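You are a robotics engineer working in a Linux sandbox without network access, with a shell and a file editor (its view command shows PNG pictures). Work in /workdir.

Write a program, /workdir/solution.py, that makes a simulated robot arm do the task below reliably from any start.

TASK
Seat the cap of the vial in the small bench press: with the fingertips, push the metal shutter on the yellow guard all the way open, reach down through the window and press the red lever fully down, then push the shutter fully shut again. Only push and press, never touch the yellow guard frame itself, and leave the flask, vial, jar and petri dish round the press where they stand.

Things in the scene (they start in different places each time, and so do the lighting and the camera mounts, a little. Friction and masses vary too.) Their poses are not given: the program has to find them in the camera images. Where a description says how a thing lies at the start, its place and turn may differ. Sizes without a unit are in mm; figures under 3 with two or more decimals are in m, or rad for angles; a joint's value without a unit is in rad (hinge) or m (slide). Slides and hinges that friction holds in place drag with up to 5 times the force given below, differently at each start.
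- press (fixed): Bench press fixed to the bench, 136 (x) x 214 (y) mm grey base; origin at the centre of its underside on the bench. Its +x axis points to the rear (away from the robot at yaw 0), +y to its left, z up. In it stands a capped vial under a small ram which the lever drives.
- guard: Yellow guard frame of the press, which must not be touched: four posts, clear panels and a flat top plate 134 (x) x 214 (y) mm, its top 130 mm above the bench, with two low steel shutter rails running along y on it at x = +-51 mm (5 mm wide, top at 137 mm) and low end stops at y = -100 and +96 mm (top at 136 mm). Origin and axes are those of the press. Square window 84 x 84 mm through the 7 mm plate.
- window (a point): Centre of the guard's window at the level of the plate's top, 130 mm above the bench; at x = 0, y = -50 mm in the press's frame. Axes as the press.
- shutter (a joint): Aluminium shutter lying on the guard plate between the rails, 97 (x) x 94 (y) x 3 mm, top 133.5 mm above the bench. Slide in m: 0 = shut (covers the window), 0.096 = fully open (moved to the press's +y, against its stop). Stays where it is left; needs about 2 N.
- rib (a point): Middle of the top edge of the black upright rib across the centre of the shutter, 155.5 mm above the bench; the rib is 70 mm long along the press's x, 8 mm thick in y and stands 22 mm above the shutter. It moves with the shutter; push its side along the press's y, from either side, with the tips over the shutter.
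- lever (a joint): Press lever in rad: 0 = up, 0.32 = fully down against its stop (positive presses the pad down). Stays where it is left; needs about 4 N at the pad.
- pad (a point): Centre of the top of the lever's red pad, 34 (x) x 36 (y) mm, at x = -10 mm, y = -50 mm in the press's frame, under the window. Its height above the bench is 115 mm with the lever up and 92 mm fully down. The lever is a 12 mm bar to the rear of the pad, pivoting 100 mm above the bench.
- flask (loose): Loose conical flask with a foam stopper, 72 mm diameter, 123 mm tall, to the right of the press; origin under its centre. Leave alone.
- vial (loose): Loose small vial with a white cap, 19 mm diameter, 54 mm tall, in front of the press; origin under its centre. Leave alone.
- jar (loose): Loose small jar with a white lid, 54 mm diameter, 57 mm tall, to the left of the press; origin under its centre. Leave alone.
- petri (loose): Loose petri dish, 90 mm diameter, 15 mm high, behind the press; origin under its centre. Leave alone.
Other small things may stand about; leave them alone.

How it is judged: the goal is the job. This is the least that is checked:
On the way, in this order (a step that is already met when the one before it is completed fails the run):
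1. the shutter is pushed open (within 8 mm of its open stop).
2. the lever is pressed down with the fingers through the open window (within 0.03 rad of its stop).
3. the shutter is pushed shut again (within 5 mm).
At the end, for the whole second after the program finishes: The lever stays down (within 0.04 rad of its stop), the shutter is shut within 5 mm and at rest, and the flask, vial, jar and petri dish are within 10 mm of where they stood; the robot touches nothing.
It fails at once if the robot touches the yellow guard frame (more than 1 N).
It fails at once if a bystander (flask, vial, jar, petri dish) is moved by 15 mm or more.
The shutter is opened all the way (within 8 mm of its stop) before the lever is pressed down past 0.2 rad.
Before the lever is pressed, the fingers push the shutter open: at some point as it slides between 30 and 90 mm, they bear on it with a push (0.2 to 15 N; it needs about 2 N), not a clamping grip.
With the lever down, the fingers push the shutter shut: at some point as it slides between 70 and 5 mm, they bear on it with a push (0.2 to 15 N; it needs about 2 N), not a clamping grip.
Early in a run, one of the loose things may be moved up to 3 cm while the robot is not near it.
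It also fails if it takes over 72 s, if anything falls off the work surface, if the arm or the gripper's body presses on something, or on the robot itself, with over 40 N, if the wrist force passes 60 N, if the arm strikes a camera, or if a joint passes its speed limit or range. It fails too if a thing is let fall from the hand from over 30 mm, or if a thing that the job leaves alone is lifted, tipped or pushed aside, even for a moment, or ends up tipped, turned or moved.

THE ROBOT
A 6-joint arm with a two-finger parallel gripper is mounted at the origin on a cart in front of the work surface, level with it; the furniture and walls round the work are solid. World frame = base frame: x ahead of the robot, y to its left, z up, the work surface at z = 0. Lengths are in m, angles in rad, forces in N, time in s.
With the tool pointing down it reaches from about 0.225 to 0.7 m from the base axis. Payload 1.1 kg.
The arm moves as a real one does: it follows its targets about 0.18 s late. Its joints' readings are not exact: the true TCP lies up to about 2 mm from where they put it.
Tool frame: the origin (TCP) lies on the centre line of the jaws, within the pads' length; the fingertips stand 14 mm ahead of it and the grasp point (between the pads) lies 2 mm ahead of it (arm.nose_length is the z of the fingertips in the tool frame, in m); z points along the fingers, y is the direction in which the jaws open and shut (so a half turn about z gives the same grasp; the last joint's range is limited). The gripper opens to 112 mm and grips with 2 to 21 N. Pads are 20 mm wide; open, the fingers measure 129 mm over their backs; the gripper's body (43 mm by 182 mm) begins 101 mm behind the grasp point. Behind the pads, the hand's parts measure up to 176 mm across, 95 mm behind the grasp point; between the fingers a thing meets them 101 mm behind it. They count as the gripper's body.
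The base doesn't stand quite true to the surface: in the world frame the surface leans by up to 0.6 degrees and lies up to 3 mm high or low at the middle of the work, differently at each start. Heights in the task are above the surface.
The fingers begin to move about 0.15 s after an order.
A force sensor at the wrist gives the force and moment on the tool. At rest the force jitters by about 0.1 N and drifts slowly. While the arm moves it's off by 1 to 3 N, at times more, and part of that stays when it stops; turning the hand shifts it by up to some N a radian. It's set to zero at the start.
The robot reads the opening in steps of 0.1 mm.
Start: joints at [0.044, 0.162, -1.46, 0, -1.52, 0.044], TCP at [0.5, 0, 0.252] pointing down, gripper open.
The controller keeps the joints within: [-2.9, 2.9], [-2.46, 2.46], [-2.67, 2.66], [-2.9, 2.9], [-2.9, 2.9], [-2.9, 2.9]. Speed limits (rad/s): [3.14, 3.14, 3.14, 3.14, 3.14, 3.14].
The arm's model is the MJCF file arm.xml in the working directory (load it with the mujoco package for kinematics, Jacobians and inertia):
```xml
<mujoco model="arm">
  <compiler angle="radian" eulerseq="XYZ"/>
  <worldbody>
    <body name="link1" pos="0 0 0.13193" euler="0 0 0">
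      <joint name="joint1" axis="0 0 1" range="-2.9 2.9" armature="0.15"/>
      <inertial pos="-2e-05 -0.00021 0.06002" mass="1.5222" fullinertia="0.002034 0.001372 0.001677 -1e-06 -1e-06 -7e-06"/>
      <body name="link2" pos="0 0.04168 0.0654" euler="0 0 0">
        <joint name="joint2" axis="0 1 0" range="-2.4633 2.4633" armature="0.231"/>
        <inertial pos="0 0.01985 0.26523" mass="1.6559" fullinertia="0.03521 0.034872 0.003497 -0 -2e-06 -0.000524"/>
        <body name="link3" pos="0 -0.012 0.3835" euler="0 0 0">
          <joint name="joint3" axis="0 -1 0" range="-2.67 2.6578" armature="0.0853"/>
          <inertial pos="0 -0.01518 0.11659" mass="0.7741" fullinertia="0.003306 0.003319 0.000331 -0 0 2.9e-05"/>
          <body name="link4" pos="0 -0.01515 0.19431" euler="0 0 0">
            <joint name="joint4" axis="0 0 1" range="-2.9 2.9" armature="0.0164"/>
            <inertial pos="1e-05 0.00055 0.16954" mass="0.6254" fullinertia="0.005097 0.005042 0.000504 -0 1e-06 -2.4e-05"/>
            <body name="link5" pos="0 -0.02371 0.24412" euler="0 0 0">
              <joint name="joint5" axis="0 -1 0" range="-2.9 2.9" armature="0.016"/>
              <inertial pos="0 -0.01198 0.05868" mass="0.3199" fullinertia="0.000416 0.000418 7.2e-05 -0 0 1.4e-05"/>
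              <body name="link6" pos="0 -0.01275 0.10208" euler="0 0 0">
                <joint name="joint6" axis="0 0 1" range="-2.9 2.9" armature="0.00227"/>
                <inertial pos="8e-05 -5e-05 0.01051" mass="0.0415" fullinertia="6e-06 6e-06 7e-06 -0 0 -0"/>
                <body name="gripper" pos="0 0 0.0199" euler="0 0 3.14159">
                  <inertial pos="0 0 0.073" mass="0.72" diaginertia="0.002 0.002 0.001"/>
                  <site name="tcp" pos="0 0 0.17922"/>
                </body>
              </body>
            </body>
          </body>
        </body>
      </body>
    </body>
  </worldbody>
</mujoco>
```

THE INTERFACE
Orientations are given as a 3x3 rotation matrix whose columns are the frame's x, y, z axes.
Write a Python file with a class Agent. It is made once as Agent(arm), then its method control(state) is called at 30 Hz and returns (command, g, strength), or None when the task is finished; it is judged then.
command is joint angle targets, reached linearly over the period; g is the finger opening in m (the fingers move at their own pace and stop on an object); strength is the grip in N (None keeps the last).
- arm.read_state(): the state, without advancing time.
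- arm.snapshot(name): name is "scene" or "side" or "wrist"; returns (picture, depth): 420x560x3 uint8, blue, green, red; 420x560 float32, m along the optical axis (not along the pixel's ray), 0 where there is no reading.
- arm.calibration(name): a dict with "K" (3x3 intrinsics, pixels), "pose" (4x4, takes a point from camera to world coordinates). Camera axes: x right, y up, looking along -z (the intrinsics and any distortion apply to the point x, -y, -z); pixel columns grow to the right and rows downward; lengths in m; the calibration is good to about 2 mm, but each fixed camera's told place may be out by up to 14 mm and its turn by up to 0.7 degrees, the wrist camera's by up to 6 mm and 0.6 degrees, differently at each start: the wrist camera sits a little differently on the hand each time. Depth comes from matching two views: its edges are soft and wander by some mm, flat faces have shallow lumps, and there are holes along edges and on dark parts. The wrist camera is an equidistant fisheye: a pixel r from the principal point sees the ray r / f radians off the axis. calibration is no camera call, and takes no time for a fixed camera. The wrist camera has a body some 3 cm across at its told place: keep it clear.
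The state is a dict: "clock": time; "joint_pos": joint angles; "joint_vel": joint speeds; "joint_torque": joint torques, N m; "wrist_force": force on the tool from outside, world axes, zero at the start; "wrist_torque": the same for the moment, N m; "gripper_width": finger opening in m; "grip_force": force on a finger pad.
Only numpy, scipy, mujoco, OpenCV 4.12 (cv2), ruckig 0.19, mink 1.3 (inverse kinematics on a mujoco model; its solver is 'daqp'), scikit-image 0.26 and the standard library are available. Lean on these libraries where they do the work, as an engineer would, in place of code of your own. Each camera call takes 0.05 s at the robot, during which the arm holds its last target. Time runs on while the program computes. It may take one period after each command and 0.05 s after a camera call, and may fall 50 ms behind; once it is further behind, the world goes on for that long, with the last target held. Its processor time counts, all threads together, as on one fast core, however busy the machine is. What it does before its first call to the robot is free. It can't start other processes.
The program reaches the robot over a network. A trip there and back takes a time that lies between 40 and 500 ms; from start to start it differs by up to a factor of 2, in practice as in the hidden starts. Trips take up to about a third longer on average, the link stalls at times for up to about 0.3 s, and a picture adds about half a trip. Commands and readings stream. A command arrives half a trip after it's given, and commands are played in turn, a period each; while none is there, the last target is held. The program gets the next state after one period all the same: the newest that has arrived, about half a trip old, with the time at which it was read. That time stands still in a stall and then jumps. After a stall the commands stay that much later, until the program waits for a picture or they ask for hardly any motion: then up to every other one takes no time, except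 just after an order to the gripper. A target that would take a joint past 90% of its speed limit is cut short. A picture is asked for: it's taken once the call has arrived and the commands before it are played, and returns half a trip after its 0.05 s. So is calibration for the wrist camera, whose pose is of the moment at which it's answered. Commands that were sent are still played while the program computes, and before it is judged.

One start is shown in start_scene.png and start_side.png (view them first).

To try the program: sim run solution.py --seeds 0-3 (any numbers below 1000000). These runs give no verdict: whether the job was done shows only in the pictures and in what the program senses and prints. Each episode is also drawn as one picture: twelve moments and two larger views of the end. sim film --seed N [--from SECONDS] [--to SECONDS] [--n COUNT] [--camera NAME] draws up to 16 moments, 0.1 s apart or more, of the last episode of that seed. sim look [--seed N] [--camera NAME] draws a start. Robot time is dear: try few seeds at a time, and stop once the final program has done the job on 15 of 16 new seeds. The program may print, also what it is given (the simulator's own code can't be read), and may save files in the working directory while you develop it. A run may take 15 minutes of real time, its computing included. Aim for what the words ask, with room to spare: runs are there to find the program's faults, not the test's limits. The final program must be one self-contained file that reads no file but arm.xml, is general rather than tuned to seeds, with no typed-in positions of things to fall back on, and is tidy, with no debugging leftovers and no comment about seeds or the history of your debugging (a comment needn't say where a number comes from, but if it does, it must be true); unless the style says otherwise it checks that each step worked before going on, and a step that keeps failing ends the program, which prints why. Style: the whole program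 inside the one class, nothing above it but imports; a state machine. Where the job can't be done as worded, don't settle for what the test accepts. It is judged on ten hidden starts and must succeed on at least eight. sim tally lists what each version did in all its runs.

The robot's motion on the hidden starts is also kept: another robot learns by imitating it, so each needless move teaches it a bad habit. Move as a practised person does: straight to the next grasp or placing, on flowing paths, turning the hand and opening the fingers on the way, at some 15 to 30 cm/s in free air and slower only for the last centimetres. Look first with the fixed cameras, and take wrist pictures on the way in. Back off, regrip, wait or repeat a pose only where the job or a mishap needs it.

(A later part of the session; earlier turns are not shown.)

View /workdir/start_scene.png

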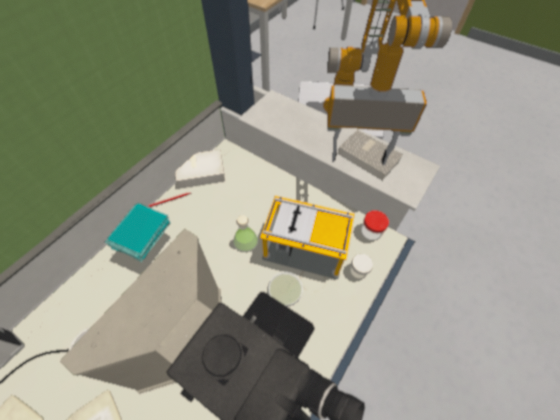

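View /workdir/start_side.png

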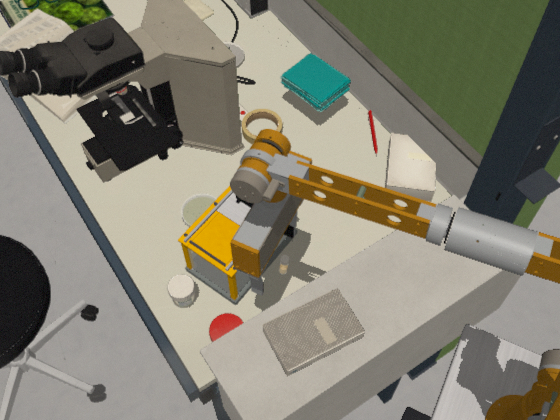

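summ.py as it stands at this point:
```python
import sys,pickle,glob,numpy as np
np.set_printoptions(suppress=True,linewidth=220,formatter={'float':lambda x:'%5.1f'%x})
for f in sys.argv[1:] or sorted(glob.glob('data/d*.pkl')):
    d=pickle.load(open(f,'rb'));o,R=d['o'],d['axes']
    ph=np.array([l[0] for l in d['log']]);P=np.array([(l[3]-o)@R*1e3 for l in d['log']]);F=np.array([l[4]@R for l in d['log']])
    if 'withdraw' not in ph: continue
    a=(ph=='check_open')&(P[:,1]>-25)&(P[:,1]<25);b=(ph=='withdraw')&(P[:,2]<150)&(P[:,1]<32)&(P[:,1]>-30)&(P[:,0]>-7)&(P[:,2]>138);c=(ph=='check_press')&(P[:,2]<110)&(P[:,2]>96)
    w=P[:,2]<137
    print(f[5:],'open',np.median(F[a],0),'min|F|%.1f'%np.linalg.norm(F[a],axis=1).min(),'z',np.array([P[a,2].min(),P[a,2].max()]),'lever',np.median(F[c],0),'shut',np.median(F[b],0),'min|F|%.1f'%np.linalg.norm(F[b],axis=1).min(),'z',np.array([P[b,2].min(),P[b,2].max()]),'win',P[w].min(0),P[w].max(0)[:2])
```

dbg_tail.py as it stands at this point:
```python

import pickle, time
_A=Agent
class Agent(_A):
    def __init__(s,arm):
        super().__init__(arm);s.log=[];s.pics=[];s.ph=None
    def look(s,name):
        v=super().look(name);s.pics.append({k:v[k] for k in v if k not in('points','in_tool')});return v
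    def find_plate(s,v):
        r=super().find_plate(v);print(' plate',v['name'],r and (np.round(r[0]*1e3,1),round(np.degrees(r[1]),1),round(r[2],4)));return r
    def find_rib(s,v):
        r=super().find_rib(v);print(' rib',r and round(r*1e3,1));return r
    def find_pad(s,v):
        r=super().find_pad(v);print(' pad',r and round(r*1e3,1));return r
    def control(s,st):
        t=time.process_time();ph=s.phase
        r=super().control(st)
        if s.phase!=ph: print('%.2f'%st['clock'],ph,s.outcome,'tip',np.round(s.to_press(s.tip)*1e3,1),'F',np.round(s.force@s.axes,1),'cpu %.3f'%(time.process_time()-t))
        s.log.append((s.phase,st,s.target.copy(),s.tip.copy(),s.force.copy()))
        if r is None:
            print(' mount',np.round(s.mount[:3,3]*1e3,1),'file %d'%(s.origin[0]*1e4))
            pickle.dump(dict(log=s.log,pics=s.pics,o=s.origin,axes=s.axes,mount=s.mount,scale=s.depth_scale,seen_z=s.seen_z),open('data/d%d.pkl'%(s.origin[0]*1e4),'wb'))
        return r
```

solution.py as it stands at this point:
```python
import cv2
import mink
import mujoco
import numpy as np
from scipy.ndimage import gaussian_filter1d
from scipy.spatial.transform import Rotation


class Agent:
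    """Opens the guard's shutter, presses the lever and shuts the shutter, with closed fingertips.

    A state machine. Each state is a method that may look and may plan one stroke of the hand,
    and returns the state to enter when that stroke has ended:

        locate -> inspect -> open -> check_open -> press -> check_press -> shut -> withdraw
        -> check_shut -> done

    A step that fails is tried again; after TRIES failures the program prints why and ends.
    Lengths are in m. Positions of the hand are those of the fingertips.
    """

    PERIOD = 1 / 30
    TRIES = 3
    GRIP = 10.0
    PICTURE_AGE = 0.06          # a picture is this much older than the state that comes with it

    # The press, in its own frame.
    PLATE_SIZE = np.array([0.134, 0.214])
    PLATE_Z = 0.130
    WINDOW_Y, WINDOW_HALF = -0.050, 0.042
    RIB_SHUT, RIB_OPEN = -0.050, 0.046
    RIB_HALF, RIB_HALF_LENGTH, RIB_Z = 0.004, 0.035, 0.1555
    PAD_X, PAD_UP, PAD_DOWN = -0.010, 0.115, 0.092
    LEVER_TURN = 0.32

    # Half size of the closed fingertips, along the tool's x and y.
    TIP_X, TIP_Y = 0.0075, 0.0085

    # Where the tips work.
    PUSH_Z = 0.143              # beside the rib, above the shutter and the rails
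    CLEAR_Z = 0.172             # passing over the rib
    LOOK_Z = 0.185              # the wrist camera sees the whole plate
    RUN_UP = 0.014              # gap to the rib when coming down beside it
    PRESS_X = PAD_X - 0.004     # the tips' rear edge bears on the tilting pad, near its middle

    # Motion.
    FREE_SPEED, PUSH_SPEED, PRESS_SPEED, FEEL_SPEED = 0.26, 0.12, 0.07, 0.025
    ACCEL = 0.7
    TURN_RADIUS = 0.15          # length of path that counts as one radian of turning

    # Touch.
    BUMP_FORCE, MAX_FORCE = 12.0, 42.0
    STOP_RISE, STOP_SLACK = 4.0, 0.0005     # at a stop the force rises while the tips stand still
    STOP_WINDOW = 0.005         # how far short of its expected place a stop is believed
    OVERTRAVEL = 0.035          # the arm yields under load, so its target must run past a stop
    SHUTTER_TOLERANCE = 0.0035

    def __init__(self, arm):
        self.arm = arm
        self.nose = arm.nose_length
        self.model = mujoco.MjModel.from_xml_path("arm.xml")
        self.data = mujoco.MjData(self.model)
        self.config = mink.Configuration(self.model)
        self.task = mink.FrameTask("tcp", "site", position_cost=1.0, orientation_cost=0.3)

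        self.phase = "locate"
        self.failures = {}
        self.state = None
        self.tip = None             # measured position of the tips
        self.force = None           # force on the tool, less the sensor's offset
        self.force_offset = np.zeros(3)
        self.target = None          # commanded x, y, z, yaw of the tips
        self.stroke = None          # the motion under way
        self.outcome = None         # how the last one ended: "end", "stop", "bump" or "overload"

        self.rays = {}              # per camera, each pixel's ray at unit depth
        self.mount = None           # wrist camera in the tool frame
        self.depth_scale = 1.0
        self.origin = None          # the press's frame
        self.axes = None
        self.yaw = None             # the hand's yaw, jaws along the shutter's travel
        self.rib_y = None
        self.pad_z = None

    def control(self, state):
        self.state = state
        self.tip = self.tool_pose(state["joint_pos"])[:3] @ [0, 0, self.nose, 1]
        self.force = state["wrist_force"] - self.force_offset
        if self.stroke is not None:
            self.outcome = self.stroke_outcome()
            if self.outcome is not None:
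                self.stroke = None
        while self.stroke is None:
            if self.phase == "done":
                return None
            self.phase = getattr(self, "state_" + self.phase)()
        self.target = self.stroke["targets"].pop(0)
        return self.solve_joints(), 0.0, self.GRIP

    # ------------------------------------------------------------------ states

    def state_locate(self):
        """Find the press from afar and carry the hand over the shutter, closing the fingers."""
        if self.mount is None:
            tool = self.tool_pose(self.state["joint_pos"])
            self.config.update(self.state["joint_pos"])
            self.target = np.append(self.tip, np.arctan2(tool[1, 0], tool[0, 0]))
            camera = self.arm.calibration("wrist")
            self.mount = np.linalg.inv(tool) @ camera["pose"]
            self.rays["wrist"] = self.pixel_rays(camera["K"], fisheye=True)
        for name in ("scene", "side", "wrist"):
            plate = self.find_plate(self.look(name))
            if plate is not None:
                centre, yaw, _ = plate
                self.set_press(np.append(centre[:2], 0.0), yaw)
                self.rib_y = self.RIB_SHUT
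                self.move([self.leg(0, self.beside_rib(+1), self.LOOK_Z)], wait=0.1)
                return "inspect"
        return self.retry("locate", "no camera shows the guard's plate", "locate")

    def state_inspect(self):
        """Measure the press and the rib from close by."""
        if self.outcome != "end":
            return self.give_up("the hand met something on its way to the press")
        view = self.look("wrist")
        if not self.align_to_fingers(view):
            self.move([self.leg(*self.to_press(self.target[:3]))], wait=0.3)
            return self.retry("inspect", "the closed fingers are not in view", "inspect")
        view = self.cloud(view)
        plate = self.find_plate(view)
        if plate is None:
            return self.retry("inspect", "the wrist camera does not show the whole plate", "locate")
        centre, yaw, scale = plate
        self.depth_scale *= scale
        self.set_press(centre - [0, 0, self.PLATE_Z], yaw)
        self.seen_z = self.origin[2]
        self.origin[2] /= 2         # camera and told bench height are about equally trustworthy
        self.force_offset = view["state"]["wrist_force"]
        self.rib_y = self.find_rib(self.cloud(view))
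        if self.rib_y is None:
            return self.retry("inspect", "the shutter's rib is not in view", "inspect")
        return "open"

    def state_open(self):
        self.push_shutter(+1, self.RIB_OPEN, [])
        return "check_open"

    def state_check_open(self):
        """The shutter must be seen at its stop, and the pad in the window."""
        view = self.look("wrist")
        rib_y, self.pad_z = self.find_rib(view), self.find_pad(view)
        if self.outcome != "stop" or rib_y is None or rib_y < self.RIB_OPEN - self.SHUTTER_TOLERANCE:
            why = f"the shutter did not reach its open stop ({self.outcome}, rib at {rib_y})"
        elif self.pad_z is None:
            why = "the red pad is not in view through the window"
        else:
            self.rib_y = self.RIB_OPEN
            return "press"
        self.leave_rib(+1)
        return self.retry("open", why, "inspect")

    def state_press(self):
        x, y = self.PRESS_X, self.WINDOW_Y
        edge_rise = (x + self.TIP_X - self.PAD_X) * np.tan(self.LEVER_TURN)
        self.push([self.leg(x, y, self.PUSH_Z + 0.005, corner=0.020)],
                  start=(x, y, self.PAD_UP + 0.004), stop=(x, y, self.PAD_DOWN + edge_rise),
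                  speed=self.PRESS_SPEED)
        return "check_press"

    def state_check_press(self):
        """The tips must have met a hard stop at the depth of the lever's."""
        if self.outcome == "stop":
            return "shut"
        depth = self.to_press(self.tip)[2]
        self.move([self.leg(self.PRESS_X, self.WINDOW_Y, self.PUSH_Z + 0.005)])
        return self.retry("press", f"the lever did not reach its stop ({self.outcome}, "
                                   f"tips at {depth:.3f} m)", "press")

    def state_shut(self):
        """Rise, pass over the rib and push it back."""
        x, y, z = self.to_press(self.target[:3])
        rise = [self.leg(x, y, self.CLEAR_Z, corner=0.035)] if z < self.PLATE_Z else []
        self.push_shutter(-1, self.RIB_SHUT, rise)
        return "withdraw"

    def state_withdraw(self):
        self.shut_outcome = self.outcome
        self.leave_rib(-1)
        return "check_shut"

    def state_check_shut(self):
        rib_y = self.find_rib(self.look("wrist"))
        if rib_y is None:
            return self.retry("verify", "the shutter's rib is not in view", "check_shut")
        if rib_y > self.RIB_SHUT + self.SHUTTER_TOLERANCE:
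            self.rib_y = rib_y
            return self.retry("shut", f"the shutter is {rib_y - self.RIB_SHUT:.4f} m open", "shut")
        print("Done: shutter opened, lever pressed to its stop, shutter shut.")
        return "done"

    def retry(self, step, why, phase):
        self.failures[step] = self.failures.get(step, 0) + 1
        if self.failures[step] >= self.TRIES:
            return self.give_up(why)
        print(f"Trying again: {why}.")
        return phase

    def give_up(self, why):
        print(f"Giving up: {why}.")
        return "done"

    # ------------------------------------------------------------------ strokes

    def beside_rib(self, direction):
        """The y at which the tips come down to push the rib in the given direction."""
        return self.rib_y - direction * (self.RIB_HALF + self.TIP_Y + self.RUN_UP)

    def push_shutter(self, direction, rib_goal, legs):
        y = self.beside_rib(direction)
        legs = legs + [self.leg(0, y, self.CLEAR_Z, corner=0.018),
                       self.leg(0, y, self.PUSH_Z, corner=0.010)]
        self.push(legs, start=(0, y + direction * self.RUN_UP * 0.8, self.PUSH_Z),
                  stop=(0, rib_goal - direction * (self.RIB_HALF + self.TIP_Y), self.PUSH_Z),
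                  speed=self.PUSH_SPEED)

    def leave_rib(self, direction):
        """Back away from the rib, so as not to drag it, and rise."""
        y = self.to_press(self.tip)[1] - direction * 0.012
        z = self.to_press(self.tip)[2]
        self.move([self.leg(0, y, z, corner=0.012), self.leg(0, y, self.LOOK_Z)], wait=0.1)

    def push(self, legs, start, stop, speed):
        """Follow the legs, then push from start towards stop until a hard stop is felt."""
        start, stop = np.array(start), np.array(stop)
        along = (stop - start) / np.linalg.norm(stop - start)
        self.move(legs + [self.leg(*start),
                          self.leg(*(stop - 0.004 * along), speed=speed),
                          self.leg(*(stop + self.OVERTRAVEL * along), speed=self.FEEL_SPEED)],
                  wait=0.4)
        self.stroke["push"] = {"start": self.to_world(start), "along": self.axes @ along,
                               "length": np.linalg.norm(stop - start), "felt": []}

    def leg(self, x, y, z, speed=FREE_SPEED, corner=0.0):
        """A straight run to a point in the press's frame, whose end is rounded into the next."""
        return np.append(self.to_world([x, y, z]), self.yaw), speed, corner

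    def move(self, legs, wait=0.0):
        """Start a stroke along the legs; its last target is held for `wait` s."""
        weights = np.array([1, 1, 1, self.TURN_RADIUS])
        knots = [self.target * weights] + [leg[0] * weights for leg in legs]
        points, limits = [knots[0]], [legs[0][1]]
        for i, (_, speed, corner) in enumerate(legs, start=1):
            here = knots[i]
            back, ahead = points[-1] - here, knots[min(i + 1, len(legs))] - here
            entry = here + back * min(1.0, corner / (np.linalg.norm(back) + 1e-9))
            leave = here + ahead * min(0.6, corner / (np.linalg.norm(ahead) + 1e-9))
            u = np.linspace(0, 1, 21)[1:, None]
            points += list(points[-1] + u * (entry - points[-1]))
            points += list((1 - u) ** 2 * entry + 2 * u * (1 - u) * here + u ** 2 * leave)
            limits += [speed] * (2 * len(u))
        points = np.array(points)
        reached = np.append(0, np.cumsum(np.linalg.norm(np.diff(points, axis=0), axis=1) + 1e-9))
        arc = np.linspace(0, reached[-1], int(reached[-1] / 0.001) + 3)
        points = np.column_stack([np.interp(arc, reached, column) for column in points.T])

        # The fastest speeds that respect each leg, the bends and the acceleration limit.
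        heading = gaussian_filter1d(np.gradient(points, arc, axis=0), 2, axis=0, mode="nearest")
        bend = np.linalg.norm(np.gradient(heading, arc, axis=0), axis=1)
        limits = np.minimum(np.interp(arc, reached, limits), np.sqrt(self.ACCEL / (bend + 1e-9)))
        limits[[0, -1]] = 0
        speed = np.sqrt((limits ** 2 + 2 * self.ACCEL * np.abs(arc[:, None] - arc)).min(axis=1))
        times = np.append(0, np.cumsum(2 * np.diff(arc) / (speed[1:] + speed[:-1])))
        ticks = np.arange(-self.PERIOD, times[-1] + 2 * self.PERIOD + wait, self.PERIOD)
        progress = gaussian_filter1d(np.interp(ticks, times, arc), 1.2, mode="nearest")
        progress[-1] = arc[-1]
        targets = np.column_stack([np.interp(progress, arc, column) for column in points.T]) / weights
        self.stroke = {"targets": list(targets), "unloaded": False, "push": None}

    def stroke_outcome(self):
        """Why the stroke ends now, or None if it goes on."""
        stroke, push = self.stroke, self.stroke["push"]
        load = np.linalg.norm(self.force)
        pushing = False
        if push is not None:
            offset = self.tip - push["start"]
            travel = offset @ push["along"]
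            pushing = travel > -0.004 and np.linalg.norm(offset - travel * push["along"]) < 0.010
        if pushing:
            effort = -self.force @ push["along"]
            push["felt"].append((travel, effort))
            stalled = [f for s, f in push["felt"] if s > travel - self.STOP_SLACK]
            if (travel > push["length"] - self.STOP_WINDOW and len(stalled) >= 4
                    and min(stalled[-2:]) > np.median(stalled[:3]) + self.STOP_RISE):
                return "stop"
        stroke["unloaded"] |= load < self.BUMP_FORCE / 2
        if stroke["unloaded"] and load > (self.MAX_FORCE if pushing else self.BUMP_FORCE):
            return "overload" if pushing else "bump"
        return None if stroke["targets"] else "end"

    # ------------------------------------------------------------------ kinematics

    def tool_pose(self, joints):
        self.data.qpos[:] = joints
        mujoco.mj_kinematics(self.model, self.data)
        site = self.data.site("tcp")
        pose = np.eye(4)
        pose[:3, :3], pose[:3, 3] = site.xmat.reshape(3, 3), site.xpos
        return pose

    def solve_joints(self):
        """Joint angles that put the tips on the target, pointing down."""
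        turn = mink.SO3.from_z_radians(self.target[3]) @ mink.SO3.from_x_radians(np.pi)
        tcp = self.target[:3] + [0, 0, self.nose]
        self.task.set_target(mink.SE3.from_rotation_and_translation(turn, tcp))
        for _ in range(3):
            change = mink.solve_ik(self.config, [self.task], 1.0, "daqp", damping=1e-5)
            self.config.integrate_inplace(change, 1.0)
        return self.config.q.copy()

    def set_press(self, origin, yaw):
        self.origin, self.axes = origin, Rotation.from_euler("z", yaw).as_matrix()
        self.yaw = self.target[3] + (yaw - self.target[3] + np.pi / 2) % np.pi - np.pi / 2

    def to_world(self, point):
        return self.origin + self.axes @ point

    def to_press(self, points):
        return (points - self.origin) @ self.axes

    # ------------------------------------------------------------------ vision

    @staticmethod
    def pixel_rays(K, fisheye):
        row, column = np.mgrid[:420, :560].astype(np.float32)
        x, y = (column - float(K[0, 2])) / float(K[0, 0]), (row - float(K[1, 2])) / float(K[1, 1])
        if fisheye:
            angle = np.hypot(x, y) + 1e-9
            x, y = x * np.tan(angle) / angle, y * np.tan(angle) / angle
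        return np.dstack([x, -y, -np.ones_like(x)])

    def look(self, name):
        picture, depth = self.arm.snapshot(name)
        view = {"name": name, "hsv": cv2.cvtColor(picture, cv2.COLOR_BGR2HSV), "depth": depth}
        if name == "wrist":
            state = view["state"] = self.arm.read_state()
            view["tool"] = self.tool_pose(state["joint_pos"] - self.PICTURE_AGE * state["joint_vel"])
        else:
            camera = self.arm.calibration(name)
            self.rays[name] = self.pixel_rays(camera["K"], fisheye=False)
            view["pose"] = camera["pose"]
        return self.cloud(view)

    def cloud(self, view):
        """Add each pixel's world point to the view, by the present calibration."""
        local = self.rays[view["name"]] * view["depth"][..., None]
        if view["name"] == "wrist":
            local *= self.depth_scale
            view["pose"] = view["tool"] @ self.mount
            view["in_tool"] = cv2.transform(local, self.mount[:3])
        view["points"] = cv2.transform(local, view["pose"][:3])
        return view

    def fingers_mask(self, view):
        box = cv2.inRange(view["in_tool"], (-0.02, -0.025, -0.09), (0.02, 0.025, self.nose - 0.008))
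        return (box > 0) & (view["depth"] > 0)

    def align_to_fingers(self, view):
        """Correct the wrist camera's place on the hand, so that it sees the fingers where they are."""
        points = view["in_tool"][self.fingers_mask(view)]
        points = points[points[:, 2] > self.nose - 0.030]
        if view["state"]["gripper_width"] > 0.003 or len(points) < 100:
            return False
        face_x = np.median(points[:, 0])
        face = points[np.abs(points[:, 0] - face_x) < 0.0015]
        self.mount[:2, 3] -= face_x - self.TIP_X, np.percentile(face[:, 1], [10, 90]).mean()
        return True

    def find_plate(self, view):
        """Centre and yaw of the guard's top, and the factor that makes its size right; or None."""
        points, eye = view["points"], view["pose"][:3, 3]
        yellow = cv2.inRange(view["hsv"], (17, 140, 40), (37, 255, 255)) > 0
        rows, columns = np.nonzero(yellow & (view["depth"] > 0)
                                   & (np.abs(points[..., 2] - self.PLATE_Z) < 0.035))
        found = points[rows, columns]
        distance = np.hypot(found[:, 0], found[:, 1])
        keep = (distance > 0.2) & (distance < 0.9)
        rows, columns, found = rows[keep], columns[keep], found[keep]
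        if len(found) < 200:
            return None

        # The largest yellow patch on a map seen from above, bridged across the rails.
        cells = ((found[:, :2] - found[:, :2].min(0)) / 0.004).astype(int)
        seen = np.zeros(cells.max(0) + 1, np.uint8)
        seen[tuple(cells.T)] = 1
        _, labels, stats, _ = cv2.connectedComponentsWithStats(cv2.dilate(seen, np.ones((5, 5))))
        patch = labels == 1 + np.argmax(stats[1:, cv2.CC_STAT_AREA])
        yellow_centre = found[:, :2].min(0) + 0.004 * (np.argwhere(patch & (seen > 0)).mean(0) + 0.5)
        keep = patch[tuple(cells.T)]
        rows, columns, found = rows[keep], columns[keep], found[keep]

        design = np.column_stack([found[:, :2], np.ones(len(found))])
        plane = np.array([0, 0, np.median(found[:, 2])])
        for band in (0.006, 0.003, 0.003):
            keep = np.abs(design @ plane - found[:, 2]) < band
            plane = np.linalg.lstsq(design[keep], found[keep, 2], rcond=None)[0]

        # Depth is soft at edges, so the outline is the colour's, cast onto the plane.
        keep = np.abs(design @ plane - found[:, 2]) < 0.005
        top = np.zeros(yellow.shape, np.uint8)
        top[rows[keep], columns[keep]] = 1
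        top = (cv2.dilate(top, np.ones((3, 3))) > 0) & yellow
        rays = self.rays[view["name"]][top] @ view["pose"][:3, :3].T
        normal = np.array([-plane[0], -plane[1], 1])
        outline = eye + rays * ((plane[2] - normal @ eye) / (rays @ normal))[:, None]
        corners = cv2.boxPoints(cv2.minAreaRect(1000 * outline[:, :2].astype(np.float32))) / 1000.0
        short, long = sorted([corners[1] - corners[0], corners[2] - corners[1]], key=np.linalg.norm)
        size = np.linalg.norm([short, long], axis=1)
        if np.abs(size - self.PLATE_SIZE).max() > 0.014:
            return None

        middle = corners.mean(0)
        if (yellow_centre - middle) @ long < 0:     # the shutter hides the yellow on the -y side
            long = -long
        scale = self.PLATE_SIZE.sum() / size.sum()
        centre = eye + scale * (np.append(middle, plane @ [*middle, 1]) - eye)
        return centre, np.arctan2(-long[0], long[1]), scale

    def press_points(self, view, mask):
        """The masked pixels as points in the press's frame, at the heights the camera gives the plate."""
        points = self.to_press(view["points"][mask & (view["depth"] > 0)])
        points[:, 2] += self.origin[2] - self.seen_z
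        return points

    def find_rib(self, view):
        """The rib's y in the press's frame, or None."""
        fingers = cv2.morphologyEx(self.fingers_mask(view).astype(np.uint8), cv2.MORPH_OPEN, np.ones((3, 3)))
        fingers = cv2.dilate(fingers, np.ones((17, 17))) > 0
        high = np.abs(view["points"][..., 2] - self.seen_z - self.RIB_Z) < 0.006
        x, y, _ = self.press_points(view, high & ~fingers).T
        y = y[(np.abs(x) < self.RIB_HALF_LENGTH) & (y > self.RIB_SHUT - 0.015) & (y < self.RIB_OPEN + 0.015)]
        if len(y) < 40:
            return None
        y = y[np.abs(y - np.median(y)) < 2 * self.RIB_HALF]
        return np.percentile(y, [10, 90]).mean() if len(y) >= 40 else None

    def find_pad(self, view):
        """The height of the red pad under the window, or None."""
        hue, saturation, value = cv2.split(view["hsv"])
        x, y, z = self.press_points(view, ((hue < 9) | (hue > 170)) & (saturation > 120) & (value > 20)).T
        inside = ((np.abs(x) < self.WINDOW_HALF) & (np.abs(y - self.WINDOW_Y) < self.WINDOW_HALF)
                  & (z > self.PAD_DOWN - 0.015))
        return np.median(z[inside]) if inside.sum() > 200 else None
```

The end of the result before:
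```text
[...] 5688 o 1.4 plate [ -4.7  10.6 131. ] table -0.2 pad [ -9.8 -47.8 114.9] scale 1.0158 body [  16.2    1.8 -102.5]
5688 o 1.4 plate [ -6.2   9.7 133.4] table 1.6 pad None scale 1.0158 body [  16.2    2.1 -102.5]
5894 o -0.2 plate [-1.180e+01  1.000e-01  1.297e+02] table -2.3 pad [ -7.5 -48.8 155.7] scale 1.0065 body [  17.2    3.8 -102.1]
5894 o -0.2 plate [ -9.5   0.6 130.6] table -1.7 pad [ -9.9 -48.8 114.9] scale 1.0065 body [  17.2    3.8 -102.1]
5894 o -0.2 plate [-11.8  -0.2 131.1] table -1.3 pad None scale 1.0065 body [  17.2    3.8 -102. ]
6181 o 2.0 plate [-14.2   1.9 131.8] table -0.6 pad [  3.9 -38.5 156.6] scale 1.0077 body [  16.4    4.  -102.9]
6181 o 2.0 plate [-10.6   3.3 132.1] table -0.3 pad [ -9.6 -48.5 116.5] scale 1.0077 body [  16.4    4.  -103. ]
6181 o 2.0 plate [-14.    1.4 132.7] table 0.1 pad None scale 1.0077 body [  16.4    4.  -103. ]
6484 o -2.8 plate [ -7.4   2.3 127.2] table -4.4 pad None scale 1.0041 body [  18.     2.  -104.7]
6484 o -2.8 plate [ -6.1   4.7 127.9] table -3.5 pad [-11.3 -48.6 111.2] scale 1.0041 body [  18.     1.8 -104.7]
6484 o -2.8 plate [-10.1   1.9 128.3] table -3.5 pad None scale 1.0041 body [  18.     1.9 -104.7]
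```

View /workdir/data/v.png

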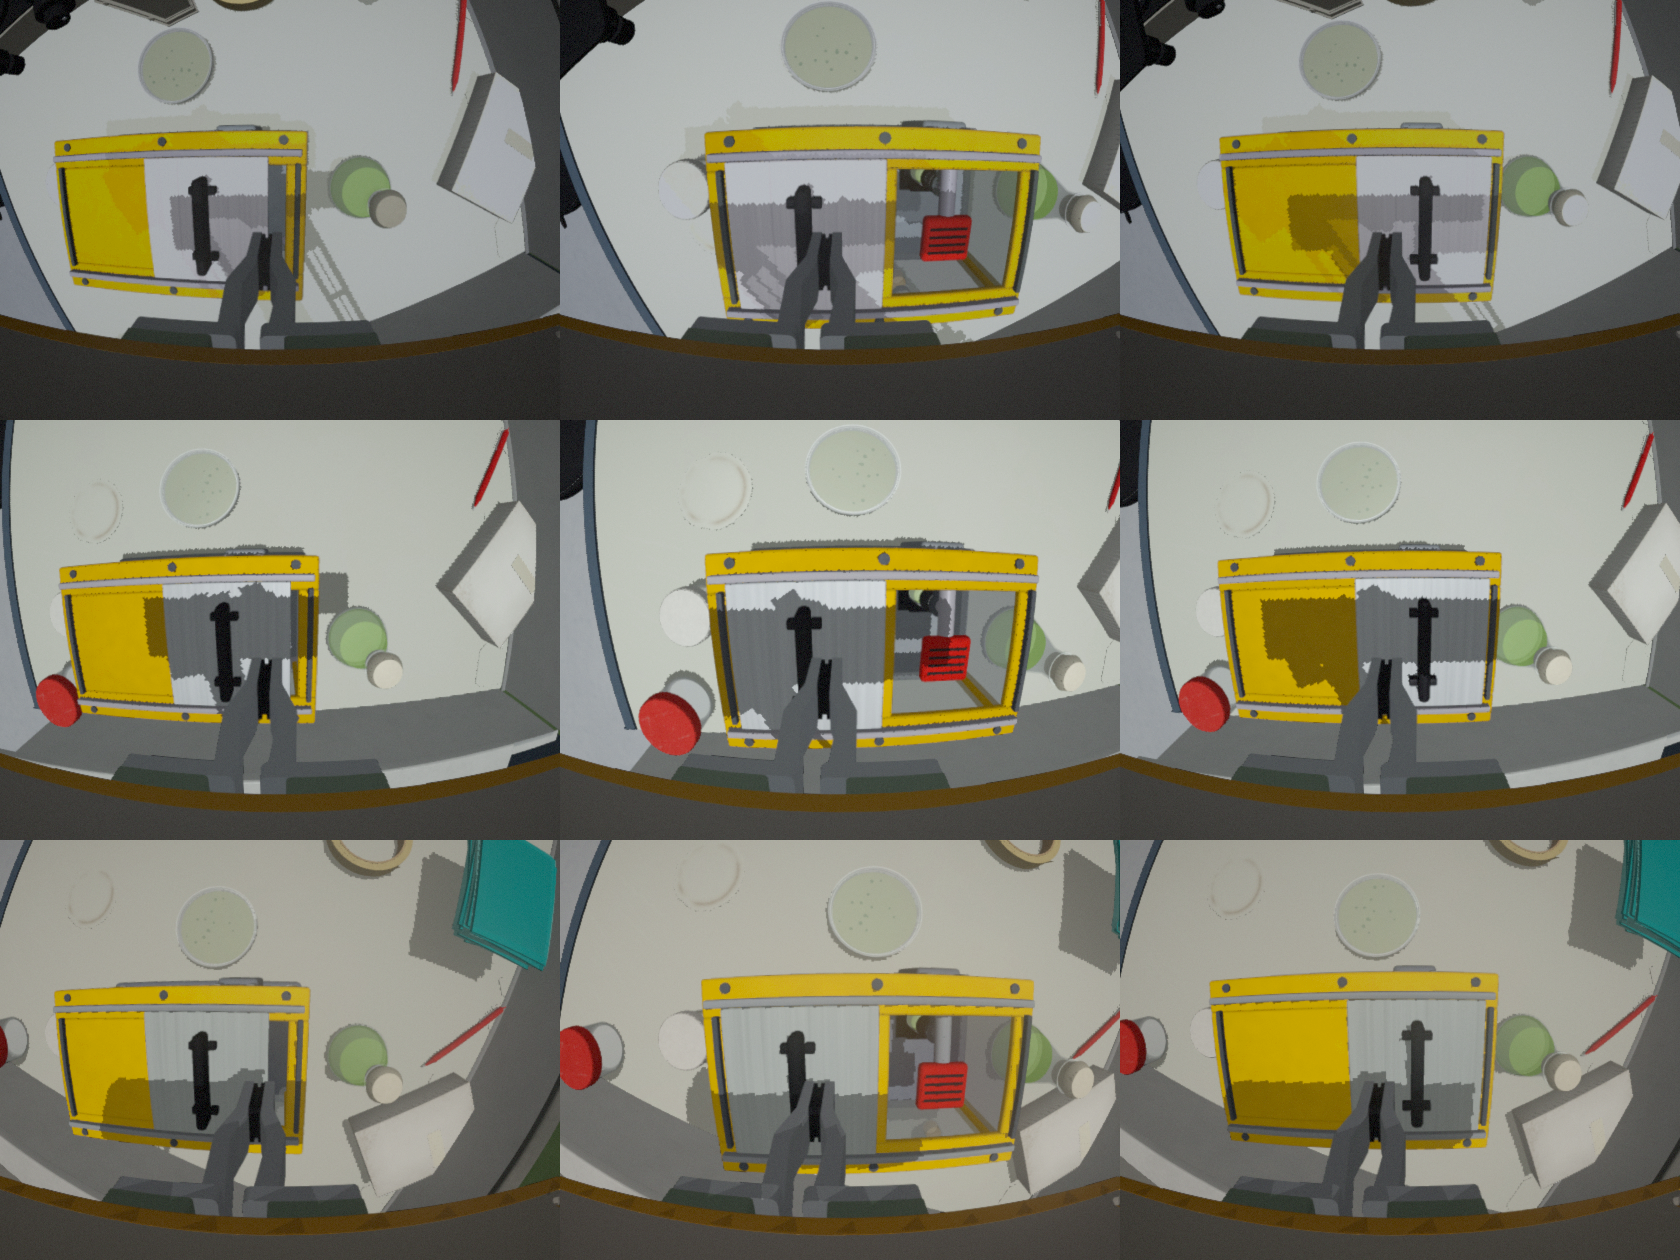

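```bash
cd /workdir; cat > v8.py <<'E'
import sys,pickle,numpy as np,cv2
from solution import Agent
class Arm: nose_length=.014
truth={'6139':99.9,'5231':90.3,'5184':92.9,'5486':95.8,'5688':91.8,'5894':93.4,'6181':90,'6484':96.8}
out=[];R=[]
for f in sorted(truth,key=truth.get):
    d=pickle.load(open('data/d%s.pkl'%f,'rb'));A=Agent(Arm);A.mount=d['mount'];A.depth_scale=d['scale'];A.origin=d['o'];A.axes=d['axes'];A.seen_z=d['seen_z']
    A.rays['wrist']=A.pixel_rays(pickle.load(open('data/p0_87868.pkl','rb'))['wrist_cal']['K'],True)
    v=A.cloud(d['pics'][1]);T=v['in_tool']*1e3;ok=v['depth']>0
    im=np.zeros((600,210,3),np.uint8);m=ok&(abs(T[...,1])<40)&(T[...,0]>-10)&(T[...,0]<40)&(T[...,2]<25)
    p=T[m];r=(500+p[:,2]*3.5).astype(int).clip(0,599);c=(45+p[:,0]*4).astype(int).clip(0,209);np.add.at(im,(r,c),0);im[r,c]=255
    for z in range(-140,30,10): im[int(500+z*3.5),::5]=(0,0,255)
    out.append(im)
    face=T[ok&(abs(T[...,1])<14)&(abs(T[...,0]-7.5)<1)&(T[...,2]>-95)&(T[...,2]<10)]
    led=T[ok&(abs(T[...,1])<2.5)&(abs(T[...,0])<5)&(abs(T[...,2]+25)<10)]
    # silhouette: finger pixels cast on the face plane
    rays=A.rays['wrist']@A.mount[:3,:3].T;e=A.mount[:3,3]*1e3;Q=e+rays*((7.5-e[0])/rays[...,0])[...,None]
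    fm=ok&(T[...,2]<30)&(abs(Q[...,1])<7)&(Q[...,2]>-30)&(Q[...,2]<40)&(rays[...,0]<0)
    zs=np.arange(-10,40,1.5);allm=(abs(Q[...,1])<7)&(rays[...,0]<0)
    pl=ok&(T[...,2]>33)
    zt=[np.mean(pl[allm&(abs(Q[...,2]-z)<1.5)]) for z in zs]
    tip=zs[0]+1.5*np.sum(1-np.array(zt)/max(zt))
    R.append((truth[f],np.median(led[:,2]),tip));print(f,truth[f],'ledge',np.median(led[:,2]).round(1),len(led),'tip',tip.round(1),'slope',np.polyfit(face[:,2],face[:,0],1).round(4))
R=np.array(R);print(R[:,0].std(),(R[:,0]+R[:,1]).std(),(R[:,0]+R[:,2]).std(),(R[:,0]-R[:,1]).std(),(R[:,0]-R[:,2]).std())
cv2.imwrite('data/v.png',np.hstack(out))
E
python v8.py
```

View /workdir/data/v.png

```text
6181 90 ledge -25.2 184 tip 8.4 slope [-4.2000e-03  7.2288e+00]
5231 90.3 ledge -23.9 234 tip 10.8 slope [-4.0000e-03  7.1611e+00]
5688 91.8 ledge -22.5 207 tip 9.7 slope [-5.8000e-03  6.8383e+00]
5184 92.9 ledge -22.0 131 tip 12.3 slope [-5.9000e-03  7.3165e+00]
5894 93.4 ledge -21.6 169 tip 12.0 slope [-7.1000e-03  7.3082e+00]
5486 95.8 ledge -19.8 174 tip 15.0 slope [-2.1000e-03  7.4575e+00]
6484 96.8 ledge -19.0 151 tip 15.8 slope [9.00e-04 7.51e+00]
6139 99.9 ledge -16.9 146 tip 17.6 slope [-4.6000e-03  7.1208e+00]
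3.1984126922584597 5.702959444952504 6.1080002483237426 0.800595971917099 0.8478329421904298
```

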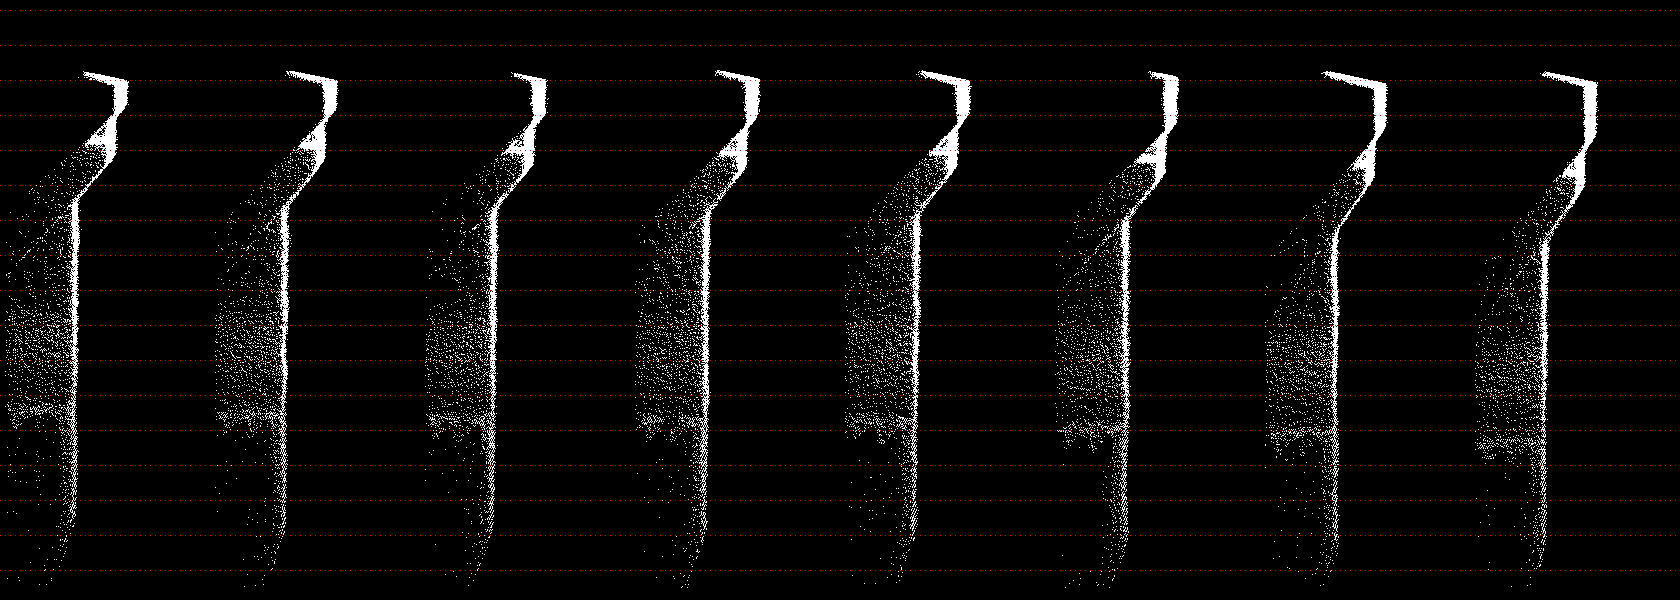

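```bash
cd /workdir; cat > v9.py <<'E'
exec(open('v8.py').read().split('out=[]')[0])
R=[]
for f in sorted(truth,key=truth.get):
    d=pickle.load(open('data/d%s.pkl'%f,'rb'));A=Agent(Arm);A.mount=d['mount'];A.depth_scale=d['scale'];A.origin=d['o'];A.axes=d['axes'];A.seen_z=d['seen_z']
    A.rays['wrist']=A.pixel_rays(pickle.load(open('data/p0_87868.pkl','rb'))['wrist_cal']['K'],True)
    s=''
    for k in (3,2,1):
        v=A.cloud(d['pics'][k]);T=v['in_tool'][v['depth']>0]*1e3;x,y,z=T.T
        led=z[(abs(y)<2.5)&(abs(x)<5)&(abs(z+22)<12)]
        root=z[(abs(y)<14)&(abs(y)>7)&(abs(x-11.5)<1.5)&(abs(z+88)<15)]
        s+=' | ledge %.1f %d root %.1f %d'%(np.median(led),len(led),np.median(root),len(root))
    print(f,truth[f],s);R.append((truth[f],np.median(led),np.median(root)))
R=np.array(R);print((R[:,:1]-R[:,1:]).std(0),(R[:,:1]-R[:,1:]).mean(0))
E
python v9.py
```

```text
6181 90  | ledge -25.1 200 root -102.3 132 | ledge -25.1 215 root -102.3 96 | ledge -25.1 192 root -102.2 120
5231 90.3  | ledge -23.7 219 root -101.1 132 | ledge -23.7 197 root -101.1 126 | ledge -23.8 242 root -101.1 122
5688 91.8  | ledge -22.4 230 root -100.0 177 | ledge -22.2 212 root -100.0 181 | ledge -22.4 213 root -100.0 183
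5184 92.9  | ledge -21.5 115 root -99.0 95 | ledge -22.0 177 root -99.0 107 | ledge -21.9 139 root -99.0 103
5894 93.4  | ledge -21.7 153 root -99.1 90 | ledge -22.5 107 root -99.0 93 | ledge -21.5 175 root -98.9 74
5486 95.8  | ledge -19.6 147 root -97.2 139 | ledge -19.7 166 root -97.0 117 | ledge -19.7 188 root -97.0 128
6484 96.8  | ledge -18.4 183 root -95.1 60 | ledge -18.8 152 root -95.0 69 | ledge -18.8 169 root -95.0 64
6139 99.9  | ledge -16.0 162 root -82.1 55 | ledge -16.4 214 root -92.8 62 | ledge -16.2 196 root -92.7 51
[0.65157184 0.43570226] [115.0478888  192.09678726]
```

```bash
cd /workdir; python - <<'E'
import pickle
for f in ('5231','6181'):
    L=pickle.load(open('data/d%s.pkl'%f,'rb'))['log'];print([(round(l[1]['clock'],2),round(l[1]['gripper_width']*1e3)) for l in L[:50:3]])
s=open('solution.py').read()
def rep(a,b):
    global s
    assert s.count(a)==1,a
    s=s.replace(a,b)
def between(a,b,new):
    global s
    i=s.index(a);j=s.index(b,i);s=s[:i]+new+s[j:]
between('    # Half size of the closed','    # Where the tips','''    # The closed fingers in the tool frame: half size of the tips, and the back end of the pads.
    TIP_X, TIP_Y, PAD_BACK_Z = 0.0075, 0.0085, -0.0224

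''')
rep("PUSH_Z = 0.143  ","PUSH_Z = 0.143  ")
rep("4.0, 0.0005     #","4.0, 0.001      #")
rep("SHUTTER_TOLERANCE = 0.0035","SHUTTER_TOLERANCE = 0.003")
rep("        self.pad_z = None\n","")
between('            plate = self.find_plate(self.look(name))','    def state_open','''            plate = self.find_plate(self.look(name), tolerance=0.025)
            if plate is not None:
                centre, yaw, _ = plate
                self.set_press(np.append(centre[:2], 0.0), yaw)
                self.rib_y = self.RIB_SHUT
                self.move([self.leg(0, self.beside_rib(+1), self.LOOK_Z)], wait=0.1)
                return "inspect"
        return self.retry("locate", "no camera shows the guard's plate", "locate")

    def state_inspect(self):
        """Measure the press and the rib from close by, relative to the fingers."""
        if self.outcome != "end":
            self.move([self.leg(*self.to_press(self.tip + [0, 0, 0.02]))], wait=0.2)
            return self.retry("approach", "the hand met something above the press", "locate")
        view = self.look("wrist")
        plate = self.find_plate(view, tolerance=0.012)
        if plate is None:
            return self.retry("inspect", "the wrist camera does not show the whole plate", "locate")
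        centre, yaw, scale = plate
        centre = view["pose"][:3, 3] + scale * (centre - view["pose"][:3, 3])
        self.depth_scale *= scale

        error = self.camera_error(self.cloud(view))
        if error is None:
            self.move([self.leg(*self.to_press(self.target[:3]))], wait=0.2)
            return self.retry("calibrate", "the closed fingers are not in view", "inspect")
        self.mount[:3, 3] -= error
        self.set_press(centre - view["tool"][:3, :3] @ error - [0, 0, self.PLATE_Z], yaw)
        self.force_offset = view["state"]["wrist_force"]

        self.rib_y = self.find_rib(self.cloud(view))
        if self.rib_y is None:
            return self.retry("inspect", "the shutter's rib is not in view", "inspect")
        return "open"

''')
between('        rib_y, self.pad_z =','        self.leave_rib(+1)','''        rib_y = self.find_rib(view)
        if self.outcome != "stop":
            why = f"the shutter's open stop was not felt ({self.outcome})"
        elif rib_y is None or rib_y < self.RIB_OPEN - self.SHUTTER_TOLERANCE:
            why = "the shutter is not seen fully open"
        elif not self.sees_pad(view):
            why = "the red pad is not seen through the window"
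        else:
            self.rib_y = self.RIB_OPEN
            return "press"
''')
rep("        self.shut_outcome = self.outcome\n","")
between('    def retry(','    # ------------------------------------------------------------------ strokes','''    def retry(self, step, why, phase):
        """Count a failure of the step; go on with `phase`, or end if it has failed too often."""
        self.failures[step] = self.failures.get(step, 0) + 1
        if self.failures[step] >= self.TRIES:
            print(f"Giving up: {why}.")
            return "done"
        print(f"Trying again: {why}.")
        return phase

''')
rep('''        y = self.to_press(self.tip)[1] - direction * 0.012
        z = self.to_press(self.tip)[2]
''','''        _, y, z = self.to_press(self.tip) - [0, direction * 0.012, 0]
''')
rep('''            if (travel > push["length"] - self.STOP_WINDOW and len(stalled) >= 4
                    and min(stalled[-2:]) > np.median(stalled[:3]) + self.STOP_RISE):
''','''            rising = len(stalled) >= 4 and min(stalled[-2:]) > np.median(stalled[:3]) + self.STOP_RISE
            if travel > push["length"] - self.STOP_WINDOW and (rising or load > self.MAX_FORCE):
''')
between('    def align_to_fingers','        points, eye =','''    def camera_error(self, view):
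        """How far from their true place the wrist camera sees the closed fingers, or None."""
        points = view["in_tool"][self.fingers_mask(view)]
        tips = points[points[:, 2] > self.nose - 0.030]
        if view["state"]["gripper_width"] > 0.003 or len(tips) < 100:
            return None
        face_x = np.median(tips[:, 0])
        face = tips[np.abs(tips[:, 0] - face_x) < 0.0015]
        error = np.array([face_x - self.TIP_X, np.percentile(face[:, 1], [10, 90]).mean(), 0])
        offsets = points - error - [0, 0, self.PAD_BACK_Z]
        pad_back = offsets[(np.abs(offsets) < [0.005, 0.0025, 0.012]).all(axis=1)]
        if len(pad_back) < 20:
            return None
        error[2] = np.median(pad_back[:, 2])
        return error

    def find_plate(self, view, tolerance):
        """Centre and yaw of the guard's top, and its true size over its seen size; or None."""
''')
rep(".max() > 0.014:",".max() > tolerance:")
between('        scale = self.PLATE_SIZE.sum()','    def find_rib','''        centre = np.append(middle, plane @ [*middle, 1])
        return centre, float(np.arctan2(-long[0], long[1])), self.PLATE_SIZE.sum() / size.sum()

    def press_points(self, view, mask):
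        return self.to_press(view["points"][mask & (view["depth"] > 0)])

''')
rep('''        high = np.abs(view["points"][..., 2] - self.seen_z - self.RIB_Z) < 0.006
''','''        high = np.abs(view["points"][..., 2] - self.origin[2] - self.RIB_Z) < 0.008
''')
rep('''    def find_pad(self, view):
        """The height of the red pad under the window, or None."""''','''    def sees_pad(self, view):
        """Whether the red pad shows under the window."""''')
rep("return np.median(z[inside]) if inside.sum() > 200 else None","return inside.sum() > 200")
open('solution.py','w').write(s)
t=open('dbg_tail.py').read()
t=t.replace("def find_plate(s,v):","def find_plate(s,v,tolerance):").replace("find_plate(v)","find_plate(v,tolerance)").replace(",seen_z=s.seen_z","")
i=t.index("    def find_pad");j=t.index("    def control");t=t[:i]+t[j:]
t=t.replace("'file %d'%(s.origin[0]*1e4)","'z0 %.1f file %d'%(s.origin[2]*1e3,s.origin[0]*1e4)").replace("import pickle, time","import pickle, time\nnp.set_printoptions(suppress=True)")
open('dbg_tail.py','w').write(t)
E
mkdir -p data/old; mv data/d*.pkl data/old; cat solution.py dbg_tail.py > dbg.py; sim run dbg.py --seeds 3,4,8,9,10,11 | grep -v drawn; python summ.py
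```

```text
[(0.0, 112), (0.25, 112), (0.35, 112), (0.45, 103), (0.55, 90), (0.65, 77), (0.75, 64), (0.85, 50), (0.95, 37), (1.05, 24), (1.15, 10), (1.25, 1), (1.35, 1), (1.45, 1), (1.55, 1), (1.78, 1), (1.88, 1)]
[(0.0, 112), (0.24, 112), (0.34, 111), (0.43, 103), (0.54, 89), (0.63, 77), (0.74, 63), (0.83, 50), (0.94, 36), (1.04, 23), (1.13, 10), (1.24, 1), (1.33, 1), (1.44, 1), (1.54, 1), (1.64, 1), (1.86, 1)]
seed 3: ran (11.85 s)
  peaks (forces smoothed over 0.04 s; joint_speed as a share of its limit): {'wrist_N': 24.44, 'joint_speed': 0.14}
  printed:
     plate scene (array([ 533.6, -132.3,  123.7]), np.float64(-33.6), np.float64(1.005))
    0.00 locate None tip [-103.    91.8  233.9] F [0. 0. 0.] cpu 0.064
     plate wrist (array([ 525.3, -135.5,  130.2]), np.float64(-33.3), np.float64(1.0075))
     rib -40.0
    1.58 inspect end tip [  4.1 -68.5 189.4] F [-0.1 -1.   0.4] cpu 0.093
     rib 46.2
    4.02 check_open stop tip [ -0.8  33.5 144.1] F [ -4.3 -13.8   7.2] cpu 0.038
    5.98 check_press stop tip [-14.4 -49.2  92.4] F [-7.6 -1.8 13.4] cpu 0.004
    9.38 withdraw stop tip [  0.5 -37.7 141.7] F [ 1.9 14.6 -4. ] cpu 0.001
     rib -49.8
    Done: shutter opened, lever pressed to its stop, shutter shut.
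    10.38 check_shut end tip [  0.9 -27.  177.3] F [-0.8  0.4 -0.1] cpu 0.020
     mount [  66.7    8.9 -158.8] z0 -3.2 file 5235
seed 4: ran (12.6 s)
  peaks (forces smoothed over 0.04 s; joint_speed as a share of its limit): {'wrist_N': 28.21, 'joint_speed': 0.22}
  printed:
     plate scene (array([ 610.5, -196.4,  139.5]), np.float64(-51.0), np.float64(0.9962))
    0.00 locate None tip [-223.3   37.2  236.7] F [0. 0. 0.] cpu 0.072
     plate wrist (array([ 615.4, -196.7,  128.1]), np.float64(-51.4), np.float64(1.0115))
     rib -32.8
    1.89 inspect end tip [ -3.3 -81.6 183.9] F [ 0.3  0.8 -0.1] cpu 0.093
     rib 46.6
    4.59 check_open stop tip [ -0.7  34.  141.5] F [ -7.8 -14.7   5. ] cpu 0.027
    6.83 check_press stop tip [-14.2 -48.7  94.2] F [-6.  -3.5 13.4] cpu 0.003
    10.14 withdraw stop tip [ -0.3 -37.  142. ] F [ 2.9 12.1 -3.6] cpu 0.002
     rib -49.7
    Done: shutter opened, lever pressed to its stop, shutter shut.
    11.11 check_shut end tip [ -0.2 -26.  176.4] F [-0.2 -0.3 -0.2] cpu 0.017
     mount [  66.4    9.5 -166.4] z0 1.6 file 6144
seed 8: ran (12.09 s)
  peaks (forces smoothed over 0.04 s; joint_speed as a share of its limit): {'wrist_N': 25.74, 'joint_speed': 0.19}
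  printed:
     plate scene (array([ 612.1, -181.7,  125.4]), np.float64(-46.9), np.float64(0.9968))
    0.00 locate None tip [-211.1   41.3  235.5] F [0. 0. 0.] cpu 0.103
     plate wrist (array([ 596.8, -180. ,  129.5]), np.float64(-47.6), np.float64(1.0074))
     rib -26.9
    1.80 inspect end tip [  9.  -65.4 187.6] F [-0.6  0.6  0.5] cpu 0.074
     rib 46.5
    4.30 check_open stop tip [ -1.8  34.3 142.5] F [ -7.  -13.    5.9] cpu 0.022
    6.45 check_press stop tip [-15.  -48.5  94.2] F [-7.5 -2.6 13.3] cpu 0.003
    9.65 withdraw stop tip [  0.8 -36.7 142. ] F [ 4.  11.8 -4.5] cpu 0.001
     rib -49.8
    Done: shutter opened, lever pressed to its stop, shutter shut.
    10.62 check_shut end tip [  0.2 -25.9 177.4] F [-0.1  0.2  0.8] cpu 0.019
     mount [  68.9   11.1 -160.5] z0 -1.9 file 5958
seed 9: ran (11.87 s)
  peaks (forces smoothed over 0.04 s; joint_speed as a share of its limit): {'wrist_N': 25.12, 'joint_speed': 0.17}
  printed:
     plate scene (array([ 620.3, -114.2,  127.4]), np.float64(-35.6), np.float64(0.9935))
    0.00 locate None tip [-166.5   20.7  235.5] F [0. 0. 0.] cpu 0.076
     plate wrist (array([ 623.6, -126. ,  129.9]), np.float64(-36.1), np.float64(1.0135))
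     rib -43.1
    1.62 inspect end tip [-11.9 -71.6 188.9] F [ 0.3 -0.8 -0.2] cpu 0.085
     rib 47.0
    4.10 check_open stop tip [ -2.3  34.4 141.3] F [ -7.2 -13.1   4.8] cpu 0.034
    6.12 check_press stop tip [-14.4 -48.9  94.3] F [-7.8 -2.8 14.8] cpu 0.004
    9.42 withdraw stop tip [  0.7 -36.7 142.2] F [ 3.6 12.7 -3.7] cpu 0.001
     rib -49.4
    Done: shutter opened, lever pressed to its stop, shutter shut.
    10.38 check_shut end tip [ -0.2 -26.4 176.2] F [-0.   0.8  0. ] cpu 0.026
     mount [  67.3    6.7 -161. ] z0 -2.4 file 6238
seed 10: ran (12.27 s)
  peaks (forces smoothed over 0.04 s; joint_speed as a share of its limit): {'wrist_N': 23.31, 'joint_speed': 0.2}
  printed:
     plate scene (array([ 621.4, -227.3,  132.1]), np.float64(-49.1), np.float64(0.9992))
    0.00 locate None tip [-254.9   56.1  235.5] F [0. 0. 0.] cpu 0.053
     plate wrist (array([ 617.1, -237.6,  127.9]), np.float64(-49.2), np.float64(1.0101))
     rib -44.6
    1.96 inspect end tip [-21.6 -57.1 187.9] F [-0.3 -0.3 -0.1] cpu 0.075
     rib 46.6
    4.50 check_open stop tip [ -0.9  33.8 141.4] F [ -7.5 -12.4   4.2] cpu 0.035
    6.51 check_press stop tip [-14.3 -48.7  93.9] F [-7.4 -2.7 13.9] cpu 0.009
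    9.84 withdraw stop tip [  0.2 -37.2 141.6] F [ 3.8 13.  -4.4] cpu 0.001
     rib -49.3
    Done: shutter opened, lever pressed to its stop, shutter shut.
    10.80 check_shut end tip [  0.2 -26.7 177.6] F [-0.6  0.1  1.1] cpu 0.030
     mount [  71.1   12.8 -164.9] z0 0.2 file 6165
seed 11: ran (11.46 s)
  peaks (forces smoothed over 0.04 s; joint_speed as a share of its limit): {'wrist_N': 22.66, 'joint_speed': 0.29}
  printed:
     plate scene (array([ 610.7, -116.1,  126.5]), np.float64(-60.3), np.float64(1.0064))
    0.00 locate None tip [-156.   -39.9  235.5] F [0. 0. 0.] cpu 0.078
     plate wrist (array([ 612.1, -108.4,  123.8]), np.float64(-60.8), np.float64(1.0079))
     rib -25.9
    1.67 inspect end tip [ -1.2 -86.4 190.2] F [ 0.  -0.3  0.3] cpu 0.048
     rib 46.4
    3.90 check_open stop tip [ -0.4  33.7 142.5] F [ -4.9 -10.8   5. ] cpu 0.041
    5.86 check_press stop tip [-14.9 -48.2  94.1] F [-4.5 -3.3 13.2] cpu 0.004
    8.99 withdraw stop tip [  0.6 -37.3 141. ] F [ 4.  11.  -5.3] cpu 0.003
     rib -50.2
    Done: shutter opened, lever pressed to its stop, shutter shut.
    9.96 check_shut end tip [  1.3 -25.9 177.8] F [-0.2  0.1  1.1] cpu 0.031
     mount [  72.    7. -164.] z0 -4.3 file 6165
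6 run
d5235.pkl open [ -2.7  -7.8   4.6] min|F|8.9 z [143.7 144.0] lever [ -2.8  -0.6   3.5] shut [  1.3   7.5  -2.4] min|F|7.1 z [141.7 142.1] win [-15.1 -49.4  92.1] [-13.4 -44.9]
d5958.pkl open [ -4.5  -5.7   3.4] min|F|7.4 z [142.5 142.9] lever [ -3.0  -2.0   3.9] shut [  2.3   5.9  -2.5] min|F|5.6 z [141.7 141.9] win [-15.8 -51.1  94.0] [-12.8 -42.7]
d6144.pkl open [ -3.6  -5.5   2.1] min|F|5.9 z [141.5 141.8] lever [ -2.0  -0.9   3.1] shut [  1.2   5.6  -1.2] min|F|5.3 z [141.5 141.9] win [-16.4 -50.6  93.8] [-12.5 -43.3]
d6165.pkl open [ -2.3  -4.7   2.7] min|F|5.0 z [142.4 142.4] lever [ -1.5  -1.2   3.9] shut [  2.1   4.5  -2.4] min|F|4.8 z [140.9 140.9] win [-16.3 -52.7  93.8] [-12.7 -43.2]
d6238.pkl open [ -4.5  -5.9   2.9] min|F|7.4 z [141.4 141.7] lever [ -2.4  -1.1   4.2] shut [  2.0   6.0  -2.0] min|F|5.9 z [141.6 142.1] win [-16.5 -50.9  94.0] [-12.9 -42.3]
```

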